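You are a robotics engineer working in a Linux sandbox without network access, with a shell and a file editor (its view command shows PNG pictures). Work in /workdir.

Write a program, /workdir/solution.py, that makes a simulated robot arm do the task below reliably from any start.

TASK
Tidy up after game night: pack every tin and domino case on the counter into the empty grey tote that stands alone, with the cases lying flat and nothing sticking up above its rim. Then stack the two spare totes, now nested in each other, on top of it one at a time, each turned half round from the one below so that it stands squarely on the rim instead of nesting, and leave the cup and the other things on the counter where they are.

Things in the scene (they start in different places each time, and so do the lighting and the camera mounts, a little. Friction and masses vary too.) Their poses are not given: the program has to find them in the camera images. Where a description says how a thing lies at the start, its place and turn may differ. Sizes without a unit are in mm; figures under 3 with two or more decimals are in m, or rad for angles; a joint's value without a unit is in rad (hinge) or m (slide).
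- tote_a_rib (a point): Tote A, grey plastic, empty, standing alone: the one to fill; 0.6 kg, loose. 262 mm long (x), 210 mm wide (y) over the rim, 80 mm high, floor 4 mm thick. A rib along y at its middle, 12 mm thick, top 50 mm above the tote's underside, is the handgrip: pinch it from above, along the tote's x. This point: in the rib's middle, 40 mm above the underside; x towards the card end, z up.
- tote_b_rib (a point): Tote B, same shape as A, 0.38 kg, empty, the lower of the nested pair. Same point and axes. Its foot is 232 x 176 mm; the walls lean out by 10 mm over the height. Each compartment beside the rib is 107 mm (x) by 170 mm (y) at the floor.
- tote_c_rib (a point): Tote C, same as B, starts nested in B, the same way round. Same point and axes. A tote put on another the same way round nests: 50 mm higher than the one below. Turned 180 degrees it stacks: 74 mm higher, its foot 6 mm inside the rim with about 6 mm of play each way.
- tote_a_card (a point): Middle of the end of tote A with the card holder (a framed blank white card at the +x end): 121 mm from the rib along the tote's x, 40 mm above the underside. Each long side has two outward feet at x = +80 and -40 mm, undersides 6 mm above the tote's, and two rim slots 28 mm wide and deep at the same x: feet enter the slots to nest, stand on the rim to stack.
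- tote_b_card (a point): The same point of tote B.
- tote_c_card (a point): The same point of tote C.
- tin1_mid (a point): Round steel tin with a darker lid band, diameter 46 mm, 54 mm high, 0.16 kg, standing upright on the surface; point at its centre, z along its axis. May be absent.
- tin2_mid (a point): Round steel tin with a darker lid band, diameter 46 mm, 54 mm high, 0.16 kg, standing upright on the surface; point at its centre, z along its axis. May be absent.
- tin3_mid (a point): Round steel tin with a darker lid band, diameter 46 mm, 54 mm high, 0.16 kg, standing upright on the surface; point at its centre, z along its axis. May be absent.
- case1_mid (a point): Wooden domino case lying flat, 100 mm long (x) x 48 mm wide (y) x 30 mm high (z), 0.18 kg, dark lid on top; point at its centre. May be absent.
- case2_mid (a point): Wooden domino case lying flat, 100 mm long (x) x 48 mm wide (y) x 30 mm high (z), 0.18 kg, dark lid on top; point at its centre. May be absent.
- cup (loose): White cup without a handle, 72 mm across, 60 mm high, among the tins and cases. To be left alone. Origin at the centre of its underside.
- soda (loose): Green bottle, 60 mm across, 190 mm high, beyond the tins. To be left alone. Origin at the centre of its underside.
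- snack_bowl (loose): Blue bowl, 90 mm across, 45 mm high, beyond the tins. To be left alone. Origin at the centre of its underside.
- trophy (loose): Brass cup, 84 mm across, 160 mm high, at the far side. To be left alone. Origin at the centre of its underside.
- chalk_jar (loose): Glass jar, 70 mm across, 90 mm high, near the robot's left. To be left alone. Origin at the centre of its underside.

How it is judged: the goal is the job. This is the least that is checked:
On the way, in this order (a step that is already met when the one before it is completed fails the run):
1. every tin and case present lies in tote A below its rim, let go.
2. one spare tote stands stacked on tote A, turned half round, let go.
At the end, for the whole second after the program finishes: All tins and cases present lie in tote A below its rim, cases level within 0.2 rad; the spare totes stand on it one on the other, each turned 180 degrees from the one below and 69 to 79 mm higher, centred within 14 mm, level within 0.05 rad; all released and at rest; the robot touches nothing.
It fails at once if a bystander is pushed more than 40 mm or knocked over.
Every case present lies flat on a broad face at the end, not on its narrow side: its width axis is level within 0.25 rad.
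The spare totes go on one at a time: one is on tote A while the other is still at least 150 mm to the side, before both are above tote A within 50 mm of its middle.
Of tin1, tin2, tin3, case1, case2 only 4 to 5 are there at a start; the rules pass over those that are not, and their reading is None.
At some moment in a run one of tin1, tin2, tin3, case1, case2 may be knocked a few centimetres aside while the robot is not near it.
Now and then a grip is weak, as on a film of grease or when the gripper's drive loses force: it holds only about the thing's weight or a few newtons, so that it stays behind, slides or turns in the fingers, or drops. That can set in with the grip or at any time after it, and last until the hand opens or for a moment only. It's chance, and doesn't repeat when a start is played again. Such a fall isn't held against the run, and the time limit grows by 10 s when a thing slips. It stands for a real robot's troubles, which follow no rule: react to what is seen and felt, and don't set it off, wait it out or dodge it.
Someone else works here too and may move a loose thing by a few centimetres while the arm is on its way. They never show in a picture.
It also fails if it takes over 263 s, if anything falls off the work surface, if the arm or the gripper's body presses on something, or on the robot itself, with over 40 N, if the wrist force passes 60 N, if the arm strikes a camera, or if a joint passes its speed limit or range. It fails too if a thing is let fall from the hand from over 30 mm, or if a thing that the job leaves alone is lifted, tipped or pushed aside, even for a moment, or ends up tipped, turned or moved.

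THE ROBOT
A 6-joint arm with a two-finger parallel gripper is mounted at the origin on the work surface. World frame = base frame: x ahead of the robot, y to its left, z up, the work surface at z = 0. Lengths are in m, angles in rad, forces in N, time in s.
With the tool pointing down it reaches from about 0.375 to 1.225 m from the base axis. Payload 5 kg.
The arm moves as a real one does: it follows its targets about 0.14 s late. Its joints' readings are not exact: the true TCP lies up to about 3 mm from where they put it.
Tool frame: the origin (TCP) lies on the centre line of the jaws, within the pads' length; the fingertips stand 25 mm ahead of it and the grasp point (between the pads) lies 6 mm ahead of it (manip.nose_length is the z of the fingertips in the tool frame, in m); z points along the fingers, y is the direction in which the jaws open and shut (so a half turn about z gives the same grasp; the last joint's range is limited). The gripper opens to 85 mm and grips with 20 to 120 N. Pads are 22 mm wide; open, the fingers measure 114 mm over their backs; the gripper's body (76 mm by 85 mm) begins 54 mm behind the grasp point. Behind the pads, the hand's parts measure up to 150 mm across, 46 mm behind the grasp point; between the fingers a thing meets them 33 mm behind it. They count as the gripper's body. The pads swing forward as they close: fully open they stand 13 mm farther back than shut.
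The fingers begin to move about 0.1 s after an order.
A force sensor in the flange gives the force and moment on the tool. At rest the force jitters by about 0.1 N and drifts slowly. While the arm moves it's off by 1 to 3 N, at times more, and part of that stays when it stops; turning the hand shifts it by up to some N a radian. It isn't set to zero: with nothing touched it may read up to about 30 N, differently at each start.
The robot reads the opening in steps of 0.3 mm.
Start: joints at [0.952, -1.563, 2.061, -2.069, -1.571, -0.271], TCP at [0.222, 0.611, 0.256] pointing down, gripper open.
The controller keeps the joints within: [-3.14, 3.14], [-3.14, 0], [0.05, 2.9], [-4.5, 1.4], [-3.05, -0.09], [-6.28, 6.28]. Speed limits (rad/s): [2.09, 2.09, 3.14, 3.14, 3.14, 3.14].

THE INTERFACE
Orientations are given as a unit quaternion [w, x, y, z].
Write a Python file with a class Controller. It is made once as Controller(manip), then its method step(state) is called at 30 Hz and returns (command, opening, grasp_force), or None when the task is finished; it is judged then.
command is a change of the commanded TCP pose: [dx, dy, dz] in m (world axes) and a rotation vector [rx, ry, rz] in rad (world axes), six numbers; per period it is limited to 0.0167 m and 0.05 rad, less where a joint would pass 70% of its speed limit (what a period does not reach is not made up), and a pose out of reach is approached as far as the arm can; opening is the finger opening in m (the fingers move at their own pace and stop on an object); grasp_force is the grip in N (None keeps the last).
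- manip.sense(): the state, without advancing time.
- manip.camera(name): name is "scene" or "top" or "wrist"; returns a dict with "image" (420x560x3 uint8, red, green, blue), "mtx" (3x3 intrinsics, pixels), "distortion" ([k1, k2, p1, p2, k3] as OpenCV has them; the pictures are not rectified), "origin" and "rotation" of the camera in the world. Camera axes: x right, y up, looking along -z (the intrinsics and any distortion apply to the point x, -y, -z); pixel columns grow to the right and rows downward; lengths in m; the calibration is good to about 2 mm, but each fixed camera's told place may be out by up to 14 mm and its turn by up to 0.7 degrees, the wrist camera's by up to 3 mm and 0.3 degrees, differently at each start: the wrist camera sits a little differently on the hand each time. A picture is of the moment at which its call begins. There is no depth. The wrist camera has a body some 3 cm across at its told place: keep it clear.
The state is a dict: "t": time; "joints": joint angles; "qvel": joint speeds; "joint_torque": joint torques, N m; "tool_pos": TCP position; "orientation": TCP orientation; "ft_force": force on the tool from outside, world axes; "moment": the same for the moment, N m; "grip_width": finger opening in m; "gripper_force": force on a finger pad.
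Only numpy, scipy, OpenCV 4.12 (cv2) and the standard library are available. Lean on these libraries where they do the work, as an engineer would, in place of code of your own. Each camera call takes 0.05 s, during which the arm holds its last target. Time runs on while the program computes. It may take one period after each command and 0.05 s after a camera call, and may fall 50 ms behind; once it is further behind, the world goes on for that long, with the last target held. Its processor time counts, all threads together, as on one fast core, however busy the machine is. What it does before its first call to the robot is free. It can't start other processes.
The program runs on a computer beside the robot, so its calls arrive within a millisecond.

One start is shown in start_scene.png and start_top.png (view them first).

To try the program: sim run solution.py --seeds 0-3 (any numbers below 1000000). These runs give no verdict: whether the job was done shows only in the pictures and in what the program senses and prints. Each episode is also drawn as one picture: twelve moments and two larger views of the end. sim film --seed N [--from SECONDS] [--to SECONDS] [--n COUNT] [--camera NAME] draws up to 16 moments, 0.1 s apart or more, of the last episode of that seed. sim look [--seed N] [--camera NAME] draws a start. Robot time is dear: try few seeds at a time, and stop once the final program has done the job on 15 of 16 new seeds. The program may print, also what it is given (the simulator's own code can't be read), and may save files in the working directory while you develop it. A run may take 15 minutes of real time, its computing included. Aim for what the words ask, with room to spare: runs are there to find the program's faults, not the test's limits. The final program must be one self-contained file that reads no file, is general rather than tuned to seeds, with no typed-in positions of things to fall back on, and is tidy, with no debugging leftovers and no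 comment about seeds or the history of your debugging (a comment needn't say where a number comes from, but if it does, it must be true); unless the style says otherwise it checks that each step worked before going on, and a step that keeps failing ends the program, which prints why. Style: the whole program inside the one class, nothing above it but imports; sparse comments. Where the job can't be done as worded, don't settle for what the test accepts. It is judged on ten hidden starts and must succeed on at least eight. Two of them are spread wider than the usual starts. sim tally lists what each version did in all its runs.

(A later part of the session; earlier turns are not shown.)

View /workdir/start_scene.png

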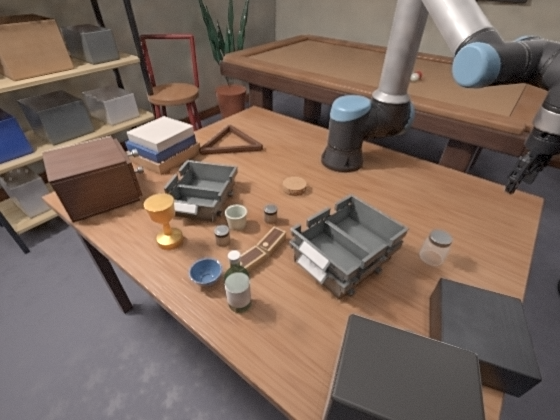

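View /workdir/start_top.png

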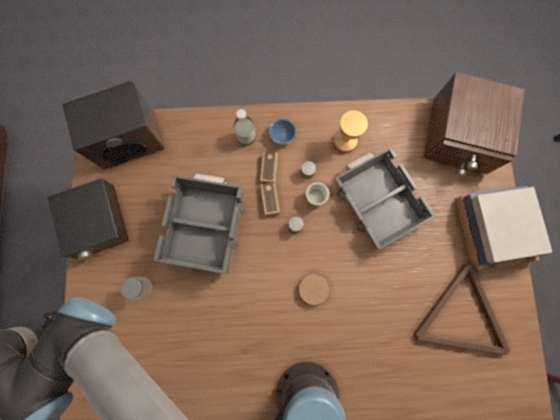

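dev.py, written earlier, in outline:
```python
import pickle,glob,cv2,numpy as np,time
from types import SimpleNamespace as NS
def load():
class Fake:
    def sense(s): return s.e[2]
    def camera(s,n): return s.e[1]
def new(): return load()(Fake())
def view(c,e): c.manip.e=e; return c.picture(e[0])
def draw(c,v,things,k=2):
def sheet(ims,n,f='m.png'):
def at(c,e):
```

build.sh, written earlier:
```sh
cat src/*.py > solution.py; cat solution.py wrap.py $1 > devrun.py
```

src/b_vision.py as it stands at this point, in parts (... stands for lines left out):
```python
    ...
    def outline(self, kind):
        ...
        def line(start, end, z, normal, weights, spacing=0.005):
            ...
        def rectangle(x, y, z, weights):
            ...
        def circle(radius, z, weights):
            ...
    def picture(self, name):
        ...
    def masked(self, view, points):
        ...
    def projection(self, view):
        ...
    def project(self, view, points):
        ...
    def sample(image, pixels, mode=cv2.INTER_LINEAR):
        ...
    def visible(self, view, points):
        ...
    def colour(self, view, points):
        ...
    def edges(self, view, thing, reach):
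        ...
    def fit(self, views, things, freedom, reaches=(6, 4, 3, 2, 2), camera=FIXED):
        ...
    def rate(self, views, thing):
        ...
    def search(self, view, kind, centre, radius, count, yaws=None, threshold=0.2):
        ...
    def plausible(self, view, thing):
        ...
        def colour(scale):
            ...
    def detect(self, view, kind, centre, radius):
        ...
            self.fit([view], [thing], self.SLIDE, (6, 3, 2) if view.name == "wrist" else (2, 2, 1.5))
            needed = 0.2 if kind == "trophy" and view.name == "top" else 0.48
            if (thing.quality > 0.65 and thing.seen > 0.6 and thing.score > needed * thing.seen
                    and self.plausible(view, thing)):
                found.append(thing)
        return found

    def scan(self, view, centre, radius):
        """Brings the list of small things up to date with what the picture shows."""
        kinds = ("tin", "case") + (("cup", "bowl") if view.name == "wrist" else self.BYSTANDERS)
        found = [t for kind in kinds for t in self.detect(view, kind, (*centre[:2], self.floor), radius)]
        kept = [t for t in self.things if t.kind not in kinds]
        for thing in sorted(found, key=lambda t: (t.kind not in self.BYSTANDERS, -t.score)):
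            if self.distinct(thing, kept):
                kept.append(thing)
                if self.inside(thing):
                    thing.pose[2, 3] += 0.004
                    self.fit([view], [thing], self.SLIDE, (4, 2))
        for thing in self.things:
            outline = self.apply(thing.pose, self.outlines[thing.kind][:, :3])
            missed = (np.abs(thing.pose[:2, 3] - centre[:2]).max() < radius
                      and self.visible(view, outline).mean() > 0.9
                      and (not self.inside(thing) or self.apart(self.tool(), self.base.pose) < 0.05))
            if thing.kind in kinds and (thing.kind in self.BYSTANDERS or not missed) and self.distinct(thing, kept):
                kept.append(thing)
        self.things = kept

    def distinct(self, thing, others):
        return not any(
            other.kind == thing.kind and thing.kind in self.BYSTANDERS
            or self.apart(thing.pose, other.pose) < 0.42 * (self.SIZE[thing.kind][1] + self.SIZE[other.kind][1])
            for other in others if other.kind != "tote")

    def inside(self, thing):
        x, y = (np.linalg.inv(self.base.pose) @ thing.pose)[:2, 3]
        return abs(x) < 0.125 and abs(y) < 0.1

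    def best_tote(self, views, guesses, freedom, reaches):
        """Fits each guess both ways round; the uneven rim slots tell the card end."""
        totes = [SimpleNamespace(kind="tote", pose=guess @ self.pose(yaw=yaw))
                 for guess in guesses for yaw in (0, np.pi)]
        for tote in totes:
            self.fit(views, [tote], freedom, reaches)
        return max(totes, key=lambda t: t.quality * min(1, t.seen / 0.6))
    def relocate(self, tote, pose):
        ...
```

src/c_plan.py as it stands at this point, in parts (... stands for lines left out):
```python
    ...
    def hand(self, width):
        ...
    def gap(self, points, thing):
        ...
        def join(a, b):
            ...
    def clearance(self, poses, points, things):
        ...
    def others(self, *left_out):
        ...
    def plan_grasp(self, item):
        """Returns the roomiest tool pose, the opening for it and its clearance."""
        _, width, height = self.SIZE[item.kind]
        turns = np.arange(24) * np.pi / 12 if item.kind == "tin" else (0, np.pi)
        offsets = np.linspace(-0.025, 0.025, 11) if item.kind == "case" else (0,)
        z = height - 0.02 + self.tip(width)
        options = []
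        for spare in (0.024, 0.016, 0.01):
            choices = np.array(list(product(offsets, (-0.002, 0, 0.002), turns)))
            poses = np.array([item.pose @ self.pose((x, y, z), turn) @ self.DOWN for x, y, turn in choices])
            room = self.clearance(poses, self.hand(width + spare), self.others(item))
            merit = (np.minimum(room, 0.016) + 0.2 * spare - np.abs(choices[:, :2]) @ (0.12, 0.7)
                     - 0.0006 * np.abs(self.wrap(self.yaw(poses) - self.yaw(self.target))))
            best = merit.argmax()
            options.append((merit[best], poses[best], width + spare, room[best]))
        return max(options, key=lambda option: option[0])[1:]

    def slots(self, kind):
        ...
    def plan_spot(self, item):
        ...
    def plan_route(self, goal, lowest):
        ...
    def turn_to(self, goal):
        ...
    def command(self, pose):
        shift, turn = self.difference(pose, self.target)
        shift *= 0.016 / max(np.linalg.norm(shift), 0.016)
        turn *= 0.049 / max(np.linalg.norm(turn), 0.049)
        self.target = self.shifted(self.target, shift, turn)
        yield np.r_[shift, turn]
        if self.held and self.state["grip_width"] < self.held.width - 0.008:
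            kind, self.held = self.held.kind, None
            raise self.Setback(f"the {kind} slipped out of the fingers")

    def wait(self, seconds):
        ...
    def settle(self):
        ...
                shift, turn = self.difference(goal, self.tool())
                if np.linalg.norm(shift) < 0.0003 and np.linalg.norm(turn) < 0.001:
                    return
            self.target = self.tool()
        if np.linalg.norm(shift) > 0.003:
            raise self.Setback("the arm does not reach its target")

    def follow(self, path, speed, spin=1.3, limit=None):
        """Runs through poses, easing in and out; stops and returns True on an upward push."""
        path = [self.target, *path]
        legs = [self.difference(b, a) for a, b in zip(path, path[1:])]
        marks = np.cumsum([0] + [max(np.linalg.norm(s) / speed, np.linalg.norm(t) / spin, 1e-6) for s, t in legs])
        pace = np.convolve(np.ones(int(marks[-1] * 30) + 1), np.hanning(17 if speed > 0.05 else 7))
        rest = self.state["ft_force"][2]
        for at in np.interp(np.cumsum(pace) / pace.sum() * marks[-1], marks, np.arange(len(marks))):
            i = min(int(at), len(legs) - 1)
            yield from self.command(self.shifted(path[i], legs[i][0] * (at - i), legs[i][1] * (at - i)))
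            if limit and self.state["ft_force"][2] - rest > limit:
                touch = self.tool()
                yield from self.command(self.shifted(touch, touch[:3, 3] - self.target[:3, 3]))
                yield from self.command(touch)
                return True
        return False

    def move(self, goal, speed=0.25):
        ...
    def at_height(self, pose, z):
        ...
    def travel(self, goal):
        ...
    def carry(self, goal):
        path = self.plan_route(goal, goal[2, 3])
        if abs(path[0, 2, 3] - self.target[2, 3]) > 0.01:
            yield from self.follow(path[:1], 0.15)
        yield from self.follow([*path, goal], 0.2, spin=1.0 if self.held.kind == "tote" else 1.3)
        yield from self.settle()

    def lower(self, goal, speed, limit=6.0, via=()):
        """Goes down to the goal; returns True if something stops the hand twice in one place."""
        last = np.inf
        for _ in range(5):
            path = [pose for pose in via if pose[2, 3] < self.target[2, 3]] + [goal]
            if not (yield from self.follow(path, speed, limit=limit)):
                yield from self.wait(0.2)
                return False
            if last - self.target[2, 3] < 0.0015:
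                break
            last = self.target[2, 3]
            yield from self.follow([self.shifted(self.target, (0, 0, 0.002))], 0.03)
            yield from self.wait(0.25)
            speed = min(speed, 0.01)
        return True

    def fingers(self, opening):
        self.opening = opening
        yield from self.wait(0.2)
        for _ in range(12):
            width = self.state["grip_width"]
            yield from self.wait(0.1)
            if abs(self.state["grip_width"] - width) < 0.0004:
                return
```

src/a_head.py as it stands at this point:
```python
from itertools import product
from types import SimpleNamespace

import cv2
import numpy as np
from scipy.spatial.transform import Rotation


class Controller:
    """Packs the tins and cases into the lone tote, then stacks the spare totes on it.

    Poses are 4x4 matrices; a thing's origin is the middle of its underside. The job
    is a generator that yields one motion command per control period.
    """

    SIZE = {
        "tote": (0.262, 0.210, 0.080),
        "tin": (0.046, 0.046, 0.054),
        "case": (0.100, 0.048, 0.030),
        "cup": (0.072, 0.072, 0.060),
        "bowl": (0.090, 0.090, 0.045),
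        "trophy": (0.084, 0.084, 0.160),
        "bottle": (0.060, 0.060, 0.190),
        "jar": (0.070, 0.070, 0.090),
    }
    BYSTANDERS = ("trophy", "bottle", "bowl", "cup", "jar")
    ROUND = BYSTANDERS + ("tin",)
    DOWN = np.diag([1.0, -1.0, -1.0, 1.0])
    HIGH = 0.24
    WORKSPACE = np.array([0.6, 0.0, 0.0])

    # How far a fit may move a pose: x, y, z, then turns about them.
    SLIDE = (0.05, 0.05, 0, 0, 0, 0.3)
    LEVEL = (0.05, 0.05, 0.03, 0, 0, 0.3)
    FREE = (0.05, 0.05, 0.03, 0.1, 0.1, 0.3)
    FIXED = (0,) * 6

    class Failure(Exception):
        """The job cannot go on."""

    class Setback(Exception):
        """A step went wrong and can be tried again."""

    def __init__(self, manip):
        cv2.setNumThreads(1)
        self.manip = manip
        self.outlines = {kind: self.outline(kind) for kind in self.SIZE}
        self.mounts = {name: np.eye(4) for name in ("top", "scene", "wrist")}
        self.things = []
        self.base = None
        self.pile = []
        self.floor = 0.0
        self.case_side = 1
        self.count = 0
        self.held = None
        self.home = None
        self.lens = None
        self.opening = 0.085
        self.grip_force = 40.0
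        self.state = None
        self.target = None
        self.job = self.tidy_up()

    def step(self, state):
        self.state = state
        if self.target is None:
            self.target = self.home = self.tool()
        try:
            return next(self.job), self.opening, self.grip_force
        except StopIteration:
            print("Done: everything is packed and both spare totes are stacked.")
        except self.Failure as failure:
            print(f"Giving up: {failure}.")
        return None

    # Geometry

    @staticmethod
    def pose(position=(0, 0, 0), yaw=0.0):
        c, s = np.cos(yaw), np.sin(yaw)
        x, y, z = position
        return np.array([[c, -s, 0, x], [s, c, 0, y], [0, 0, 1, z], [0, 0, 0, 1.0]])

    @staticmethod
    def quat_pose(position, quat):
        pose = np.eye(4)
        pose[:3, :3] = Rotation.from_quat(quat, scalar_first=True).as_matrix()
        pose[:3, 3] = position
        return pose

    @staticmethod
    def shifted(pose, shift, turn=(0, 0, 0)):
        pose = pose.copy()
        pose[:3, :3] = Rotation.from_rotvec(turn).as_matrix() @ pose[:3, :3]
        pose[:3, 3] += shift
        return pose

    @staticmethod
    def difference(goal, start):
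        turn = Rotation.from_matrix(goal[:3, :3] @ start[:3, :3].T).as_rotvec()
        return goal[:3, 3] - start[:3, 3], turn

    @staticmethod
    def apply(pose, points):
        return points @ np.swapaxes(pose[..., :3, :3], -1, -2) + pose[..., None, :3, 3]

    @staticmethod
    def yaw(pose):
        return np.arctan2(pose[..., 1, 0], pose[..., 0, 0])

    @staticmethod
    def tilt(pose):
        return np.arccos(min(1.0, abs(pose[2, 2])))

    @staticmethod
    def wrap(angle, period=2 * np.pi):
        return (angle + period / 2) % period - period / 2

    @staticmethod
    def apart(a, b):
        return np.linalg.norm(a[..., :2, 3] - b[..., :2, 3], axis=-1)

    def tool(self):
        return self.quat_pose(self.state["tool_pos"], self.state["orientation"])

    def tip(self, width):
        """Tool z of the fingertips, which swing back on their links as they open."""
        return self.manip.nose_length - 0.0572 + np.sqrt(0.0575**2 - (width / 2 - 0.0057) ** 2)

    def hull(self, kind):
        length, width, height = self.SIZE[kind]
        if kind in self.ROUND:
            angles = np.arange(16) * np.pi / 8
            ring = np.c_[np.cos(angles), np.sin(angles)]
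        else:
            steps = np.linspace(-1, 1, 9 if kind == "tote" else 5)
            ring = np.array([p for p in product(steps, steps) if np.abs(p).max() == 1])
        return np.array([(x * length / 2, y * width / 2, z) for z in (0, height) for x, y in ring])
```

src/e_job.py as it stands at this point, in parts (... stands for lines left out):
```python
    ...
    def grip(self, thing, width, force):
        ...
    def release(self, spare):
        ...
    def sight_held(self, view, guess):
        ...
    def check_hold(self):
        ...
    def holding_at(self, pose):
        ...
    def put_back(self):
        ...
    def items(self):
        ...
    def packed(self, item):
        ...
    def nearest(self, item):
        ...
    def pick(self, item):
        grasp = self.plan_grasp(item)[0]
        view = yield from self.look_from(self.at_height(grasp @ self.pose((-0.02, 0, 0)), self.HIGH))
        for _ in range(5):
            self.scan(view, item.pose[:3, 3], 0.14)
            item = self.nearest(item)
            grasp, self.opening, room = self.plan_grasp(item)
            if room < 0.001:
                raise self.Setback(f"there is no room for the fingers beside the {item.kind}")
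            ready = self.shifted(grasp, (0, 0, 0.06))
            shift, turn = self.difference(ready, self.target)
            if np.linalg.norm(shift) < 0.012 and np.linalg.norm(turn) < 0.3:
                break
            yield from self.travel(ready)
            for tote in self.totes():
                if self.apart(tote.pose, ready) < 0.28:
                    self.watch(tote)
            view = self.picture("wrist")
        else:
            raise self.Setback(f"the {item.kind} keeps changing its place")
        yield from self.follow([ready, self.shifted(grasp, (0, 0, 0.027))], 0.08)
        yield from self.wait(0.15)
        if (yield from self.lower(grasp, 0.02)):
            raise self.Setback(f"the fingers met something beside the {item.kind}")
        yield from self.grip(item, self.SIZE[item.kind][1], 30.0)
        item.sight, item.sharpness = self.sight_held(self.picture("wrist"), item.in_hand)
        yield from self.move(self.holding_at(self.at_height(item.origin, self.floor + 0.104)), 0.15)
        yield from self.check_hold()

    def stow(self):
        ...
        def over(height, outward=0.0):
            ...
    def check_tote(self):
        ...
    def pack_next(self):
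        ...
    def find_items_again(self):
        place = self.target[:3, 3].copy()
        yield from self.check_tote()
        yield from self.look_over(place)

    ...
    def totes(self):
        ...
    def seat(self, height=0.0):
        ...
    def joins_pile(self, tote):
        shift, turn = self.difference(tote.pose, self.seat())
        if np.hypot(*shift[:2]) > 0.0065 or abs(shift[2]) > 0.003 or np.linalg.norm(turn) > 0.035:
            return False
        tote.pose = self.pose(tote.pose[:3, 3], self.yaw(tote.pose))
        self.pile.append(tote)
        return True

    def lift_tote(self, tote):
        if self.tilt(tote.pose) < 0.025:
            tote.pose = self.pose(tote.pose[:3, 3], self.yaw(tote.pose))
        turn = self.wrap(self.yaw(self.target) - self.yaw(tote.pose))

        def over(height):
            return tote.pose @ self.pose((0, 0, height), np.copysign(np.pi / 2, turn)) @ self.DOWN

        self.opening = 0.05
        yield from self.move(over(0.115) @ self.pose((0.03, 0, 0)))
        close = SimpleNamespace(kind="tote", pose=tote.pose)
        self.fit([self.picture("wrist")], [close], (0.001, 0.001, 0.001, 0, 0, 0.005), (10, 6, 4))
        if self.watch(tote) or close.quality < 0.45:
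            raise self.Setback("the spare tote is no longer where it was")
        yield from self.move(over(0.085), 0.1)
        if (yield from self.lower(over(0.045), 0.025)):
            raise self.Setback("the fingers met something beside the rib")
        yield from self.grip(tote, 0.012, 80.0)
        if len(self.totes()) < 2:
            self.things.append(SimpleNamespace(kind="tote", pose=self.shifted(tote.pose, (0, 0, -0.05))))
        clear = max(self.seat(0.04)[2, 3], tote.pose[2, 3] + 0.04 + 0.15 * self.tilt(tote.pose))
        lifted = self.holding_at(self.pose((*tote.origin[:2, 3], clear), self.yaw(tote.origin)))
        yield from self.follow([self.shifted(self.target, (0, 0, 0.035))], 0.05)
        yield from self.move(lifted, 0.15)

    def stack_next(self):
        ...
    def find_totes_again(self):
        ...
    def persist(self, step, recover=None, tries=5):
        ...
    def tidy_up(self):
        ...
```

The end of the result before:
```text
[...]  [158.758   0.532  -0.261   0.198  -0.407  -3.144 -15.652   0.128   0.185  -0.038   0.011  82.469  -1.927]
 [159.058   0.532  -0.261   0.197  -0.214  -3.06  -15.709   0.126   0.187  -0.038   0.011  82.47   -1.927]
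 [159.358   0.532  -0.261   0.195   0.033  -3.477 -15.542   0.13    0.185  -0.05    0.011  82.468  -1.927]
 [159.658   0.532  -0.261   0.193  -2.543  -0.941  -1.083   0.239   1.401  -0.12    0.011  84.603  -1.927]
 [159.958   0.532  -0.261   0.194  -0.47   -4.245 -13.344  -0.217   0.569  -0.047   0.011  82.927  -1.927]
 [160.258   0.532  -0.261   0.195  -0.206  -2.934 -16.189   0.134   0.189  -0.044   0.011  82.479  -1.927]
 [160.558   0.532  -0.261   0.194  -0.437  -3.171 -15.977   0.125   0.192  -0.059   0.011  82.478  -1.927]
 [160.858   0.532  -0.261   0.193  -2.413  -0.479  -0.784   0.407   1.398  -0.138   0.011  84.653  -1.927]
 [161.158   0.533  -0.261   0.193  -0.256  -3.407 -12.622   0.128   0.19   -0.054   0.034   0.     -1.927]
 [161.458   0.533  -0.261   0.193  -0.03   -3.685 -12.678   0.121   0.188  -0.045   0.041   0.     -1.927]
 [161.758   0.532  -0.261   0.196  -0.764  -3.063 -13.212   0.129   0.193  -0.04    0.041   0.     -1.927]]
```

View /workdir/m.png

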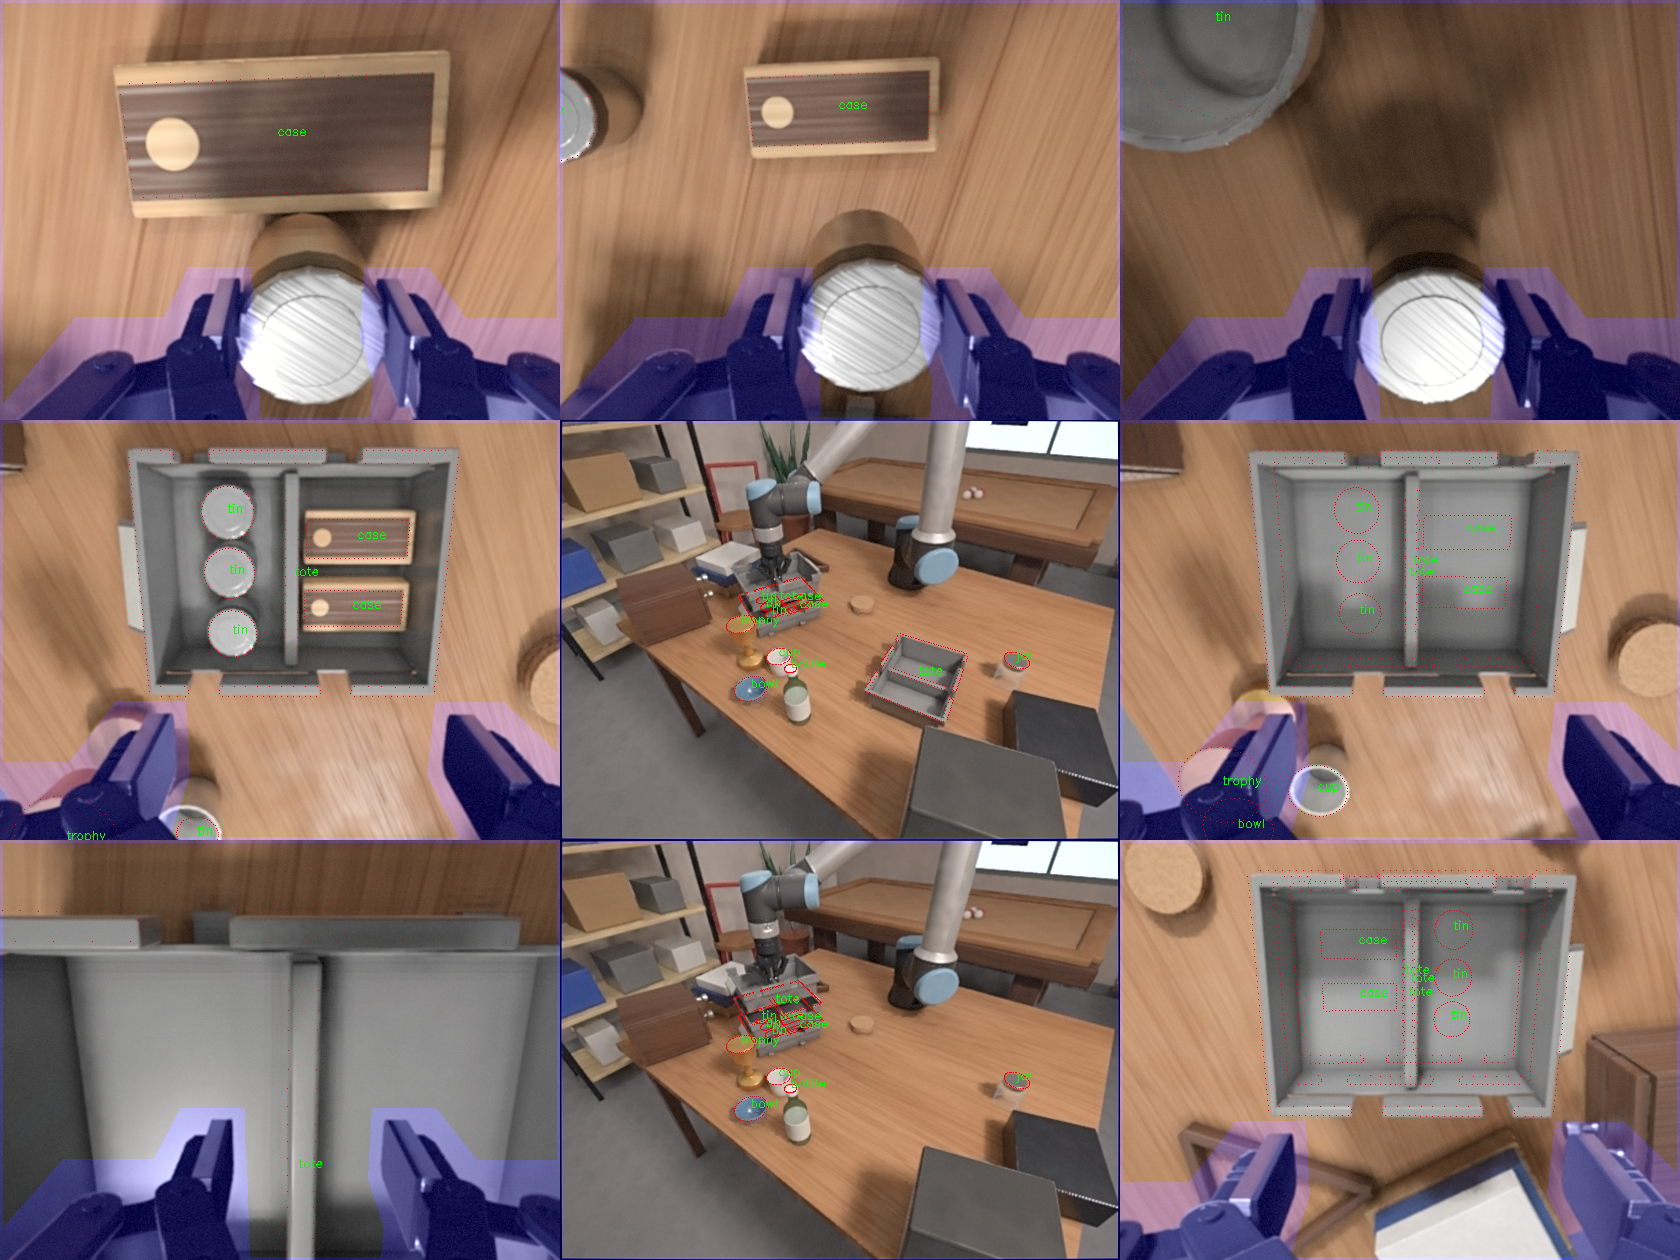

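```bash
cd /workdir; python3 - <<'E'
from dev import *
L,tr=run('337893')
m=(tr[:,0]>60.2)&(tr[:,0]<65); print(tr[m][::5,[0,3,4,5,6,10,11]].round(4))
ims=[]
for i in (54,55,61,62):
    c=new(); v=at(c,L[i]); p=c.tool()@c.held.in_hand; c.held=None; v=c.without_hand(v); t=NS(kind='tote',pose=p); c.fit([v],[t],c.FREE,(4,3,2,2,2))
    d=np.linalg.inv(p)@t.pose; print(i,c.difference(d,np.eye(4)),t.quality,t.seen)
    q=(c.project(v,p[None,:3,3])[0][0]*5).astype(int); v.clear[:]=1; ims.append(draw(c,v,[NS(kind='tote',pose=p)],5)[q[1]-400:q[1]+250,q[0]-400:q[0]+400])
sheet(ims,2)
E
sim film --seed 2 --from 148 --to 161.5 --n 8 --camera wrist
```

View /workdir/m.png

```text
[[ 60.2083   0.0537  -3.3997  -2.8188 -12.4075   0.0701   0.    ]
 [ 60.375    0.0524  -3.5313  -3.1581 -12.7688   0.0701   0.    ]
 [ 60.5417   0.0522  -3.6625  -3.2113 -12.7359   0.0701   0.    ]
 [ 60.7083   0.0522  -3.6508  -2.9244 -12.6357   0.0471   0.    ]
 [ 60.925    0.0524  -3.2679  -2.7042  -9.2556   0.0451  30.5286]
 [ 61.0917   0.0525  -3.3149  -3.0783 -14.2242   0.0451  30.8136]
 [ 61.2583   0.0567  -2.9137  -2.1801 -15.885    0.0451  30.8252]
 [ 61.425    0.0727  -4.244   -2.7616 -15.2492   0.0451  30.8314]
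 [ 61.5917   0.0962  -3.2183  -3.2657 -14.4666   0.0451  30.8341]
 [ 61.7583   0.1209  -4.0189  -1.4237 -15.5225   0.0451  30.8352]
 [ 61.925    0.1429  -3.6422  -3.1781 -14.4309   0.0451  30.8384]
 [ 62.0917   0.1541  -4.2353  -2.6982 -13.8367   0.0454  12.6105]
 [ 62.2583   0.1562  -3.0168  -2.4767 -14.6325   0.0448  35.7448]
 [ 62.475    0.1564  -3.1009  -2.5968 -14.867    0.0448  35.7454]
 [ 62.6417   0.1596  -4.2261  -0.9364 -14.8088   0.0448  35.7451]
 [ 62.8083   0.1622  -2.6558  -1.3373 -14.2967   0.0448  35.7474]
 [ 62.975    0.1624  -4.1398  -0.1842 -14.8496   0.0448  35.7508]
 [ 63.1417   0.1624  -2.3155  -3.1115 -12.4992   0.0448  35.7649]
 [ 63.3083   0.1624  -4.2288  -2.3447 -16.2824   0.0448  35.7828]
 [ 63.475    0.1624  -2.5261  -3.0969 -13.6459   0.0448  35.7998]
 [ 63.6417   0.1624  -2.1998  -2.4382 -14.0992   0.0448  35.8124]
 [ 63.8083   0.1624  -4.186   -1.5113 -14.4182   0.0448  35.821 ]
 [ 63.975    0.1624  -3.8293  -1.0544 -13.7381   0.0448  35.8255]
 [ 64.1417   0.1624  -3.7785  -2.0163 -14.0664   0.0448  35.8282]
 [ 64.3083   0.1625  -2.1315  -1.1642 -15.3635   0.0448  35.8299]
 [ 64.475    0.1625  -3.7417  -2.5495 -13.8597   0.0448  35.8309]
 [ 64.6417   0.1624  -2.6177  -1.7315 -14.1931   0.0448  35.8311]
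 [ 64.8083   0.1624  -3.0941  -1.6707 -14.0435   0.0448  35.831 ]]
54 (array([ 0.0005,  0.0005, -0.0008]), array([ 0.0101, -0.0034,  0.0005])) 0.9245283018867925 0.6794871794871795
55 (array([-0.0053, -0.0255,  0.0116]), array([-0.0017,  0.0139,  0.0037])) 0.7697368421052632 0.6495726495726496
61 (array([ 0.0013, -0.0003, -0.0061]), array([ 0.0093, -0.0019, -0.0043])) 0.9212121212121213 0.7051282051282052
62 (array([0.0009, 0.0089, 0.0004]), array([-0.0015, -0.0121, -0.0014])) 0.5915492957746479 0.6068376068376068
picture: /workdir/pics/part_0_2.png
```

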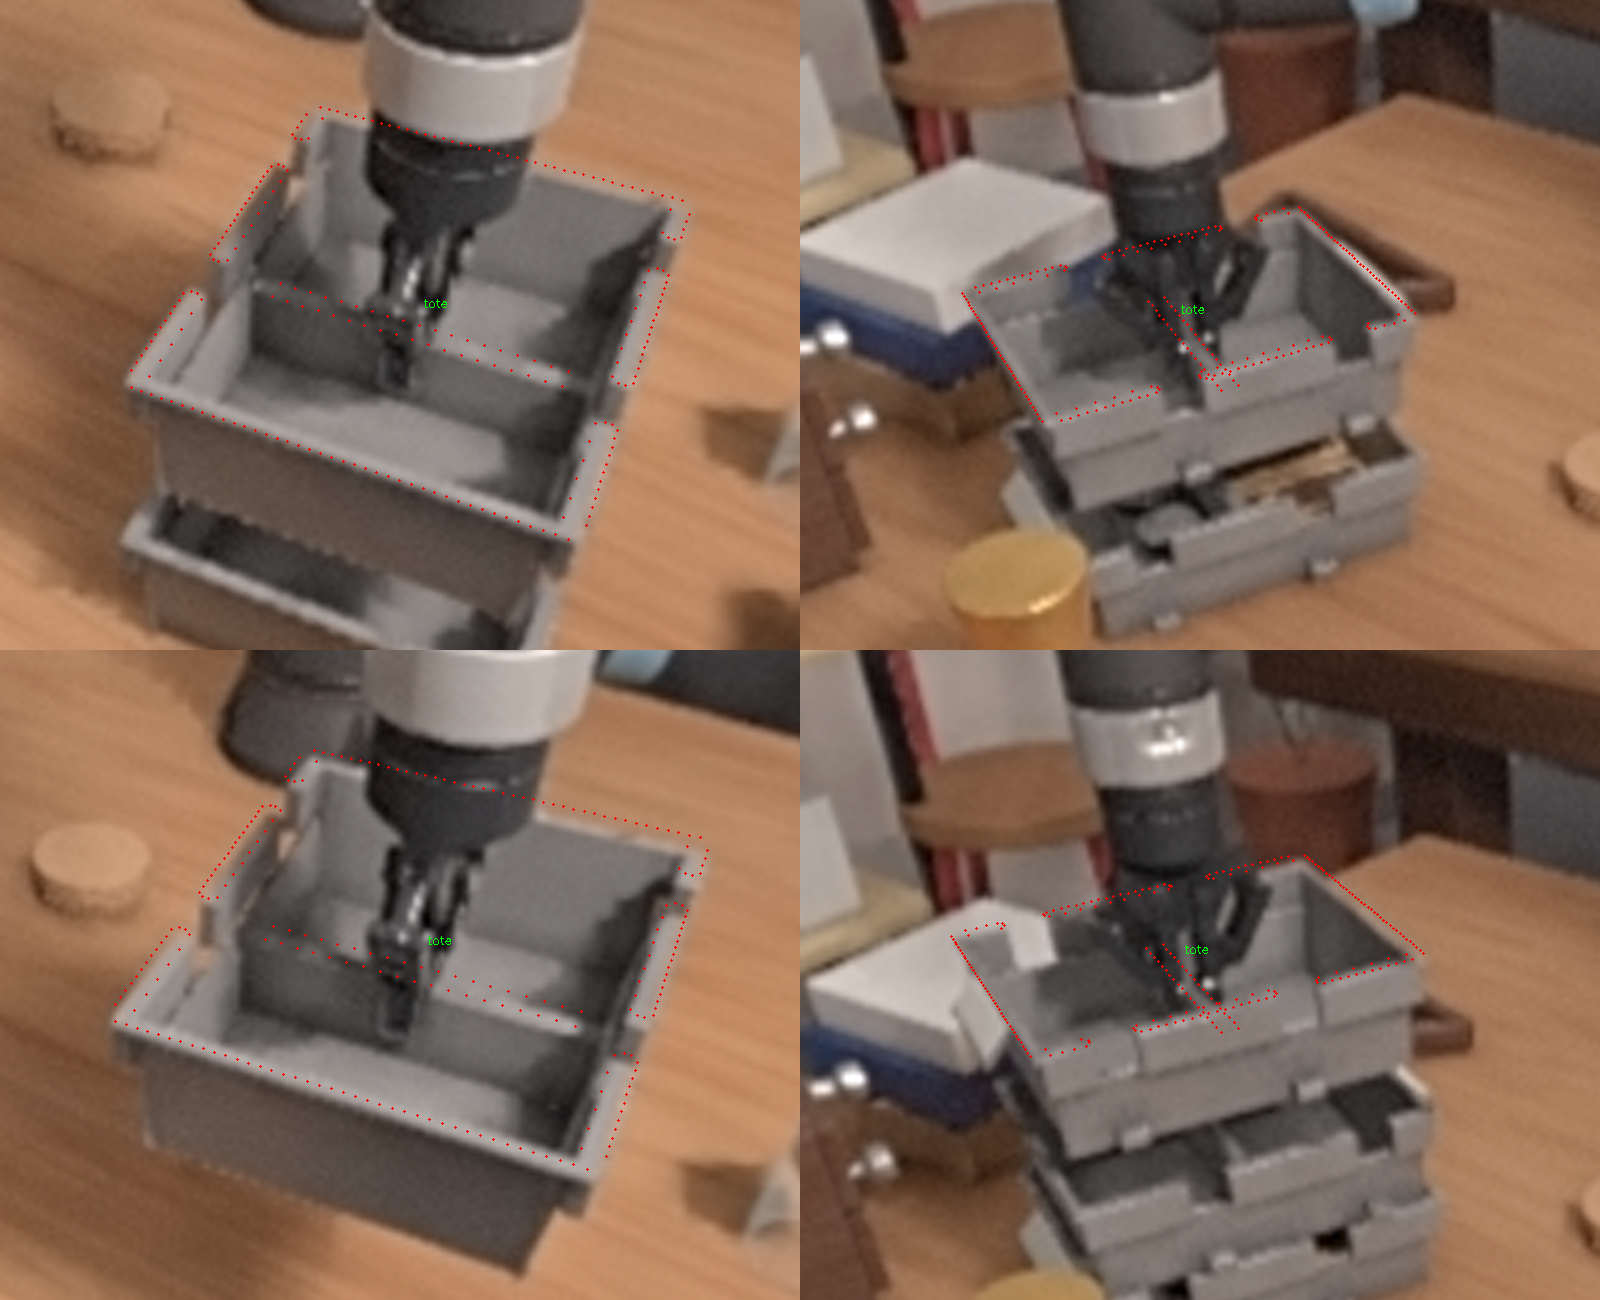

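```bash
cd /workdir; python3 - <<'E'
s=open('src/b_vision.py').read()
a=s.index("    def scan"); b=s.index("    def inside")
s=s[:a]+'''    def scan(self, view, centre, radius):
        """Brings the list of small things up to date with what the picture shows."""
        centre = np.r_[centre[:2], self.floor]
        for kind in ("cup", "bowl") if view.name == "wrist" else self.BYSTANDERS:
            known = [t for t in self.things if t.kind == kind]
            rest = [t for t in self.others(*known) if t.kind in self.BYSTANDERS]
            found = [t for t in self.detect(view, kind, centre, radius)
                     if self.distinct(t, rest) and all(self.apart(t.pose, k.pose) < 0.07 for k in known)]
            if found:
                self.things = self.others(*known) + found[:1]
        known = self.items()
        kept = self.others(*known)
        found = [t for kind in ("tin", "case") for t in self.detect(view, kind, centre, radius)]
        for item in sorted(found, key=lambda t: -t.score):
            if self.distinct(item, kept):
                kept.append(item)
                if self.inside(item):
                    item.pose[2, 3] += 0.004
                    self.fit([view], [item], self.SLIDE, (4, 2))
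        for item in known:
            outline = self.apply(item.pose, self.outlines[item.kind][:, :3] * (1.6, 1.6, 1))
            gone = (np.abs(item.pose[:3, 3] - centre).max() < radius and self.visible(view, outline).mean() > 0.85
                    and (not self.inside(item) or self.apart(self.tool(), self.base.pose) < 0.05))
            if not gone and self.distinct(item, kept):
                kept.append(item)
        self.things = kept

    def distinct(self, thing, others):
        return all(self.apart(thing.pose, t.pose) > 0.42 * (self.SIZE[thing.kind][1] + self.SIZE[t.kind][1])
                   for t in others if t.kind != "tote")

'''+s[b:]
s=s.replace("else 0.48","else 0.5")
open('src/b_vision.py','w').write(s)

s=open('src/c_plan.py').read()
s=s.replace('''        z = height - 0.02 + self.tip(width)
        options = []
        for spare in (0.024, 0.016, 0.01):
''','''        depths = (0.034, 0.022) if item.kind == "tin" else (0.022, 0.016)
        options = []
        for spare, depth in product((0.024, 0.016, 0.01), depths):
            z = height - depth + self.tip(width)
''').replace("merit = (np.minimum(room, 0.016) + 0.2 * spare - np.abs(choices[:, :2]) @ (0.12, 0.7)\n","merit = (np.minimum(room, 0.016) + 3 * np.minimum(room, 0.006) + 0.2 * spare + depth\n                     - np.abs(choices[:, :2]) @ (0.2, 0.7)\n")
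s=s.replace('''            kind, self.held = self.held.kind, None
            raise self.Setback(f"the {kind} slipped out of the fingers")''','''            self.dropped, self.held = self.held, None
            self.dropped.pose = self.tool() @ self.dropped.in_hand
            raise self.Setback(f"the {self.dropped.kind} slipped out of the fingers")''')
s=s.replace("[*path, goal], 0.2, spin=1.0 if self.held.kind == \"tote\" else 1.3)","[*path, goal], 0.22)").replace("speed, spin=1.3, limit","speed, limit").replace("/ spin,","/ 1.3,")
open('src/c_plan.py','w').write(s)
s=open('src/a_head.py').read()
s=s.replace("        self.held = None\n","        self.held = None\n        self.dropped = None\n")
open('src/a_head.py','w').write(s)

s=open('src/e_job.py').read()
s=s.replace("self.SIZE[item.kind][1], 30.0)","self.SIZE[item.kind][1], 40.0)")
s=s.replace('''        if np.hypot(*shift[:2]) > 0.0065 or abs(shift[2]) > 0.003 or np.linalg.norm(turn) > 0.035:
            return False
''','''        aside, rise, tilt = np.hypot(*shift[:2]), abs(shift[2]), self.tilt(tote.pose)
        centred = aside < 0.0065 and rise < 0.0035 and tilt < 0.035
        sunk_in = aside < 0.012 and rise < 0.0014 and tilt < 0.018
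        if abs(turn[2]) > 0.06 or not (centred or sunk_in):
            return False
''')
s=s.replace('''        yield from self.move(over(0.085), 0.1)
''','''        tote.pose = close.pose
        yield from self.move(over(0.085), 0.1)
''')
s=s.replace('''        yield from self.wait(0.1)

    # The job''','''        tote = self.dropped
        if tote is None:
            return
        view = yield from self.look_from(self.above(self.at_height(tote.pose, self.pile[-1].pose[2, 3]), 0.44))
        guesses = [t.pose for z in np.arange(0, self.seat(0.03)[2, 3], 0.025)
                   for t in self.search(view, "tote", (*tote.pose[:2, 3], self.floor + z), 0.2, 3)]
        guesses = [g for g in guesses if all(np.linalg.norm((g - t.pose)[:3, 3] * (1, 1, 0.6)) > 0.022
                                             for t in self.totes())]
        found = self.best_tote([view], guesses + [tote.pose], self.FREE, (14, 12, 10, 8, 6, 4, 3, 2))
        if found.quality < 0.5:
            raise self.Setback("the dropped tote is not found standing open side up")
        self.things.append(found)
        self.dropped = None

    # The job''')
s=s.replace("        place = self.target[:3, 3].copy()\n","        place, self.dropped = self.target[:3, 3].copy(), None\n")
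open('src/e_job.py','w').write(s)
E
sh build.sh; time sim run devrun.py --seeds 5-8
```

```text
seed 5: ran (170.02 s, 4.3 s of it while the program computed)
  peaks (forces smoothed over 0.04 s; joint_speed as a share of its limit): {'wrist_N': 13.87, 'joint_speed': 0.42}; upsets: ['case2 knocked at 55.0 s']
  printed:
    20.3 #10 tote moved (499.8 -260.7 45.4 y-2.696 t0.000) (502.2 -266.6 45.4 y-2.663 t0.000)
    80.2 #32 tote moved (502.2 -266.6 45.4 y-2.663 t0.000) (501.2 -260.6 45.4 y-2.708 t0.000)
    Trying again at 117 s: the case is no longer where it was.
    142.8 #55 SEAT (-1.6 2.4 0.2 y-0.001 t0.016)
    168.6 #62 SEAT (1.9 -0.6 0.4 y0.000 t0.014)
    Done: everything is packed and both spare totes are stacked.
    data/run_333558
seed 6: ran (149.03 s, 3.67 s of it while the program computed)
  peaks (forces smoothed over 0.04 s; joint_speed as a share of its limit): {'wrist_N': 13.65, 'joint_speed': 0.42}; upsets: ['tin1 knocked at 19.1 s']
  printed:
    122.4 #46 SEAT (0.7 2.0 0.5 y0.000 t0.006)
    147.6 #53 SEAT (-0.8 -1.5 -0.7 y0.001 t0.007)
    Done: everything is packed and both spare totes are stacked.
    data/run_357187
seed 7: ran (192.27 s, 4.08 s of it while the program computed)
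  peaks (forces smoothed over 0.04 s; joint_speed as a share of its limit): {'wrist_N': 19.88, 'joint_speed': 0.52}; upsets: ['tin3 knocked at 29.2 s']
  printed:
    Trying again at 121 s: the tin met something on its way into the tote.
    165.6 #63 SEAT (-1.6 2.1 -0.6 y0.002 t0.009)
    190.8 #70 SEAT (2.3 -0.6 0.5 y0.002 t0.013)
    Done: everything is packed and both spare totes are stacked.
    data/run_314236
seed 8: stopped at 77.38 s: the force at the wrist passed 60 N (77.38 s, 2.48 s of it while the program computed)
  peaks (forces smoothed over 0.04 s; joint_speed as a share of its limit): {'wrist_N': 60.63, 'joint_speed': 0.41}; upsets: ['case1 knocked at 15.1 s', 'tin1 was moved 16 mm at 20.1 s']
  printed:
    data/run_355381
    Trying again at 60 s: the tin met something on its way into the tote.
seed 5 drawn, picture: /workdir/pics/film_19_5.png
seed 6 drawn, picture: /workdir/pics/film_19_6.png
seed 7 drawn, picture: /workdir/pics/film_19_7.png
seed 8 drawn, picture: /workdir/pics/film_19_8.png
4 run

real	2m47.632s
user	0m0.022s
sys	0m0.008s
```

```bash
cd /workdir; grep -v "tote top" data/run_355381.log | cut -c1-230; echo; awk '$1>85 && $1<140' data/run_314236.log | cut -c1-230; echo; awk '$1>97 && $1<118' data/run_333558.log | cut -c1-330; grep -h -B1 -m2 "mount" data/run_3[13]*.log data/run_357187.log
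```

```text
3.9 #2  tote wrist (490.9 -308.9 -3.0 y0.375 t0.000) q1.00 s1.00
8.0 #4  fit calibrate_wrist wrist tote [ 0.3  2.8 -0.6] [ 0.  0. -0.] q0.97 s0.87
8.0 #4  mount (array([ 0.0009, -0.0018, -0.    ]), array([0.0021, 0.0008, 0.0001]))
10.7 #5  tote wrist (530.4 341.8 46.7 y-0.539 t0.000) q0.88 s0.99
14.1 #6  fit survey scene tote [0. 0. 0.] [0. 0. 0.] q0.88 s1.00
14.1 #6  fit survey scene tote [0. 0. 0.] [0. 0. 0.] q0.89 s1.00
14.1 #6  mount (array([ 0.0079, -0.0077,  0.008 ]), array([-0.0035,  0.0007, -0.0091]))
14.2 #7  fit survey top tote [0. 0. 0.] [0. 0. 0.] q0.78 s1.00
14.2 #7  fit survey top tote [0. 0. 0.] [0. 0. 0.] q0.93 s1.00
14.2 #7  mount (array([-0.005 , -0.0007,  0.0086]), array([-0.0032, -0.0026, -0.0064]))
14.2 #7 scan top 4 trophy(759.0 -210.4 -3.7 y0.000 t0.000) 0.49/1.00 bottle(804.1 162.2 -3.7 y0.000 t0.000) 0.84/0.92 bowl(843.5 20.2 -3.7 y0.000 t0.000) 0.73/0.92 cup(738.2 51.0 -3.7 y-0.000 t0.000) 0.84/0.96 jar(384.4 533.2 -3.7
17.3 #8 scan wrist 4 cup(739.5 51.5 -3.7 y0.000 t0.000) 0.68/1.00 tin(462.2 50.0 -3.7 y0.000 t0.000) 0.92/1.00 tin(572.2 19.4 -3.7 y0.000 t0.000) 0.91/1.00 tin(663.5 -29.3 -3.7 y-0.000 t0.000) 0.89/1.00 case(486.1 -21.4 -3.7 y-0.0
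19.4 #9 scan wrist 4 tin(461.7 50.8 -3.7 y-0.000 t0.000) 0.91/1.00 tin(572.0 20.1 -3.7 y-0.000 t0.000) 0.90/1.00 case(485.4 -20.2 -3.7 y-0.044 t0.000) 0.74/1.00
20.7 #10 scan wrist 4 tin(581.0 34.6 -3.7 y-0.000 t0.000) 0.88/1.00 case(485.8 -19.0 -3.7 y-0.047 t0.000) 0.75/0.84
24.1 #10 GRIP case (485.8 -19.0 -3.7 y-0.047 t0.000) w 47.4 f 42 room 16.4
24.1 #11  fit sight_held wrist case [-0.1 -0.5  0.1] [-0.008  0.004 -0.002] q0.75 s0.14
25.5 #12  fit sight_held wrist case [-0.  0. -0.] [ 0.001 -0.     0.007] q0.83 s0.16
27.5 #13  watch () False q0.88 s0.70
27.5 #14  fit sight_held wrist case [-0.1  0.1  0. ] [0.    0.    0.002] q0.75 s0.14
27.5 #14  fit stow wrist tote [0.8 0.3 0. ] [0.    0.    0.005] q0.80 s0.19
32.2 #14  touch 9.8 short
32.2 #14 RELEASE case (60.2 28.7 3.7 y-1.571 t0.001)
35.5 #15  tote wrist (490.7 -306.6 -3.6 y0.375 t0.000) q1.00 s1.00
35.5 #15 scan wrist 4 case(536.1 -257.9 0.3 y1.959 t0.000) 0.90/1.00
35.5 #15 IN TOTE case(60.0 28.8 3.9 y1.584 t0.000)
37.5 #16 scan wrist 4 tin(461.6 50.4 -3.7 y0.000 t0.000) 0.91/1.00 tin(581.2 32.7 -3.7 y-0.000 t0.000) 0.91/1.00 tin(663.6 -29.4 -3.7 y0.000 t0.000) 0.58/1.00
38.8 #17 scan wrist 4 tin(581.3 33.6 -3.7 y0.000 t0.000) 0.89/1.00 tin(663.5 -28.5 -3.7 y-0.000 t0.000) 0.65/1.00
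42.2 #17 GRIP tin (581.3 33.6 -3.7 y0.000 t0.000) w 45.1 f 41 room 41.2
42.2 #18  fit sight_held wrist tin [ -1.8   7.7 -16.7] [0. 0. 0.] q0.47 s0.40
43.6 #19  fit sight_held wrist tin [ 0.6  0.8 -0.5] [0. 0. 0.] q0.61 s0.38
46.0 #20  watch () False q0.88 s0.92
46.0 #21  fit sight_held wrist tin [ 5.5 -8.9 22.4] [0. 0. 0.] q0.75 s0.19
46.0 #21  fit stow wrist tote [1.1 1.1 0. ] [0. 0. 0.] q0.88 s0.24

86.2 #37  watch () False q0.84 s0.89
86.3 #38  fit sight_held wrist tin [-12.8 -42.2 -91.3] [0. 0. 0.] q0.54 s0.81
86.3 #38  fit stow wrist tote [0.1 1.2 0. ] [ 0.  0. -0.] q0.87 s0.29
92.4 #38 RELEASE tin (-55.1 0.9 -5.7 y1.571 t0.000)
95.4 #39  tote wrist (538.7 276.1 -3.0 y-0.441 t0.000) q0.90 s0.98
95.4 #39 scan wrist 5 tin(502.0 356.1 0.6 y0.000 t0.000) 0.90/1.00 tin(466.9 253.8 0.6 y-0.000 t0.000) 0.89/1.00 case(579.9 219.8 0.6 y2.723 t0.000) 0.77/0.94 case(600.7 282.6 0.6 y2.679 t0.000) 0.69/0.80
95.4 #39 IN TOTE tin(-67.4 56.7 3.6 y0.441 t0.000) tin(-55.4 -50.8 3.6 y0.441 t0.000) case(61.3 -33.3 3.6 y-3.119 t0.000) case(53.2 32.4 3.6 y3.120 t0.000)
97.1 #40 scan wrist 5 tin(396.3 80.0 -3.4 y-0.000 t0.000) 0.87/1.00
98.4 #41  watch () False q0.91 s1.00
98.5 #42 scan wrist 5 tin(396.2 81.0 -3.4 y-0.000 t0.000) 0.87/0.98
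101.8 #42 GRIP tin (396.2 81.0 -3.4 y-0.000 t0.000) w 45.1 f 40 room 70.2
101.8 #43  fit sight_held wrist tin [2.8 1.9 6.3] [0. 0. 0.] q0.75 s0.19
103.3 #44  fit sight_held wrist tin [ -6.2 -11.7 -26.9] [0. 0. 0.] q0.58 s0.50
105.9 #45  watch () False q0.87 s0.91
106.0 #46  fit sight_held wrist tin [0.2 0.3 0.4] [0. 0. 0.] q0.75 s0.50
106.0 #46  fit stow wrist tote [-0.2  0.9  0. ] [ 0.     0.    -0.003] q0.96 s0.40
109.0 #46  touch 21.7 short
110.1 #46  touch 21.8 short
119.6 #46 RELEASE tin (-44.1 -238.2 -20.4 y1.492 t0.000)
123.2 #47  tote wrist (538.7 276.1 -3.1 y-0.441 t0.000) q0.89 s0.98
123.2 #47 scan wrist 5 tin(502.0 356.3 0.6 y-0.000 t0.000) 0.91/1.00 tin(466.9 253.9 0.6 y0.000 t0.000) 0.89/1.00 case(579.9 220.0 0.6 y2.723 t0.000) 0.77/0.94 case(600.7 282.7 0.6 y2.680 t0.000) 0.70/0.80
123.2 #47 IN TOTE tin(-67.4 56.8 3.7 y0.441 t0.000) tin(-55.4 -50.8 3.7 y0.441 t0.000) case(61.2 -33.2 3.7 y-3.119 t0.000) case(53.3 32.4 3.7 y3.121 t0.000)
124.7 #48 scan wrist 5 tin(403.3 91.4 -3.4 y-0.000 t0.000) 0.85/1.00 tin(465.3 254.4 0.6 y-0.000 t0.000) 0.59/1.00
126.2 #49 scan wrist 5 tin(402.7 92.3 -3.4 y0.000 t0.000) 0.86/0.98
127.6 #50  watch () False q0.90 s1.00
127.6 #51 scan wrist 5 tin(402.9 92.9 -3.4 y0.000 t0.000) 0.87/1.00
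131.0 #51 GRIP tin (402.9 92.9 -3.4 y0.000 t0.000) w 45.1 f 41 room 63.2
131.0 #52  fit sight_held wrist tin [-2.3 -4.  -8.6] [0. 0. 0.] q0.85 s0.27
132.4 #53  fit sight_held wrist tin [ -5.   -6.1 -17.1] [0. 0. 0.] q0.60 s0.52
134.9 #54  watch () False q0.86 s0.90
135.0 #55  fit sight_held wrist tin [2.4 5.  9.6] [0. 0. 0.] q0.70 s0.48
135.0 #55  fit stow wrist tote [-0.2  1.   0. ] [ 0.     0.    -0.004] q0.89 s0.40

98.3 #40 scan wrist 6 tin(589.1 89.9 -5.6 y0.000 t0.000) 0.89/0.96
101.7 #40 GRIP tin (589.1 89.9 -5.6 y0.000 t0.000) w 45.1 f 41 room 64.6
101.7 #41  fit sight_held wrist tin [ -2.2  -8.9 -18.4] [0. 0. 0.] q0.72 s0.52
103.1 #42  fit sight_held wrist tin [0.  0.1 0.1] [0. 0. 0.] q0.84 s0.52
105.6 #43  watch () False q0.85 s0.91
105.6 #44  fit sight_held wrist tin [ 0.4 -0.3 -0.8] [0. 0. 0.] q0.92 s0.50
105.6 #44  fit stow wrist tote [-1.   0.5  0. ] [ 0.     0.    -0.002] q0.94 s0.29
110.5 #44  touch 8.7 short
110.5 #44 RELEASE tin (-54.7 54.2 2.7 y1.571 t0.001)
113.7 #45  tote wrist (501.7 368.0 -4.3 y-0.208 t0.000) q0.91 s0.98
113.7 #45 scan wrist 6 tin(459.3 432.4 -1.6 y-0.000 t0.000) 0.88/1.00 case(555.1 301.5 -1.6 y2.922 t0.000) 0.82/0.89 tin(437.3 324.2 -1.6 y-0.000 t0.000) 0.82/1.00 case(567.5 388.4 -1.6 y2.935 t0.000) 0.76/0.84 tin(446.0 381.3 -1.6 y0.000 t0.000) 0.72/0.98
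113.7 #45 IN TOTE tin(-54.8 54.2 2.7 y0.208 t0.000) case(66.0 -54.0 2.7 y3.130 t0.000) tin(-53.9 -56.2 2.7 y0.208 t0.000) case(60.1 33.6 2.7 y-3.140 t0.000) tin(-57.2 1.5 2.7 y0.208 t0.000)
116.6 #46 scan wrist 5
7.9 #4  fit calibrate_wrist wrist tote [ 2.6  0.2 -0.8] [0. 0. 0.] q0.82 s0.86
7.9 #4  mount (array([ 0.0015, -0.0011, -0.    ]), array([ 0.003 , -0.0007, -0.0005]))
--
13.5 #6  fit survey scene tote [0. 0. 0.] [0. 0. 0.] q0.79 s1.00
13.5 #6  mount (array([0.0009, 0.0049, 0.0044]), array([ 0.0001, -0.0128,  0.0005]))
--
7.9 #4  fit calibrate_wrist wrist tote [ 0.5 -0.6  0.3] [ 0.  0. -0.] q0.83 s0.81
7.9 #4  mount (array([-0.0008,  0.0011,  0.    ]), array([0.001 , 0.002 , 0.0007]))
--
13.7 #6  fit survey scene tote [0. 0. 0.] [0. 0. 0.] q0.97 s1.00
13.7 #6  mount (array([ 0.0083, -0.0038,  0.0092]), array([-0.0112, -0.0002,  0.0071]))
--
7.9 #4  fit calibrate_wrist wrist tote [ 0.9  3.5 -1.1] [ 0.  0. -0.] q0.85 s0.81
7.9 #4  mount (array([ 0.0005, -0.0027, -0.0001]), array([ 0.0023, -0.0021, -0.0008]))
--
13.3 #6  fit survey scene tote [0. 0. 0.] [0. 0. 0.] q0.85 s1.00
13.3 #6  mount (array([ 0.0027, -0.0038,  0.0002]), array([ 0.0031, -0.0136,  0.0096]))
--
8.2 #4  fit calibrate_wrist wrist tote [ 0.7  2.  -0.5] [ 0.     0.    -0.001] q0.97 s0.87
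8.2 #4  mount (array([-0.0005, -0.0011, -0.    ]), array([0.0024, 0.0021, 0.0007]))
--
14.7 #6  fit survey scene tote [0. 0. 0.] [0. 0. 0.] q0.88 s1.00
14.7 #6  mount (array([ 0.0011, -0.0025,  0.0092]), array([0.0004, 0.0046, 0.0058]))
```

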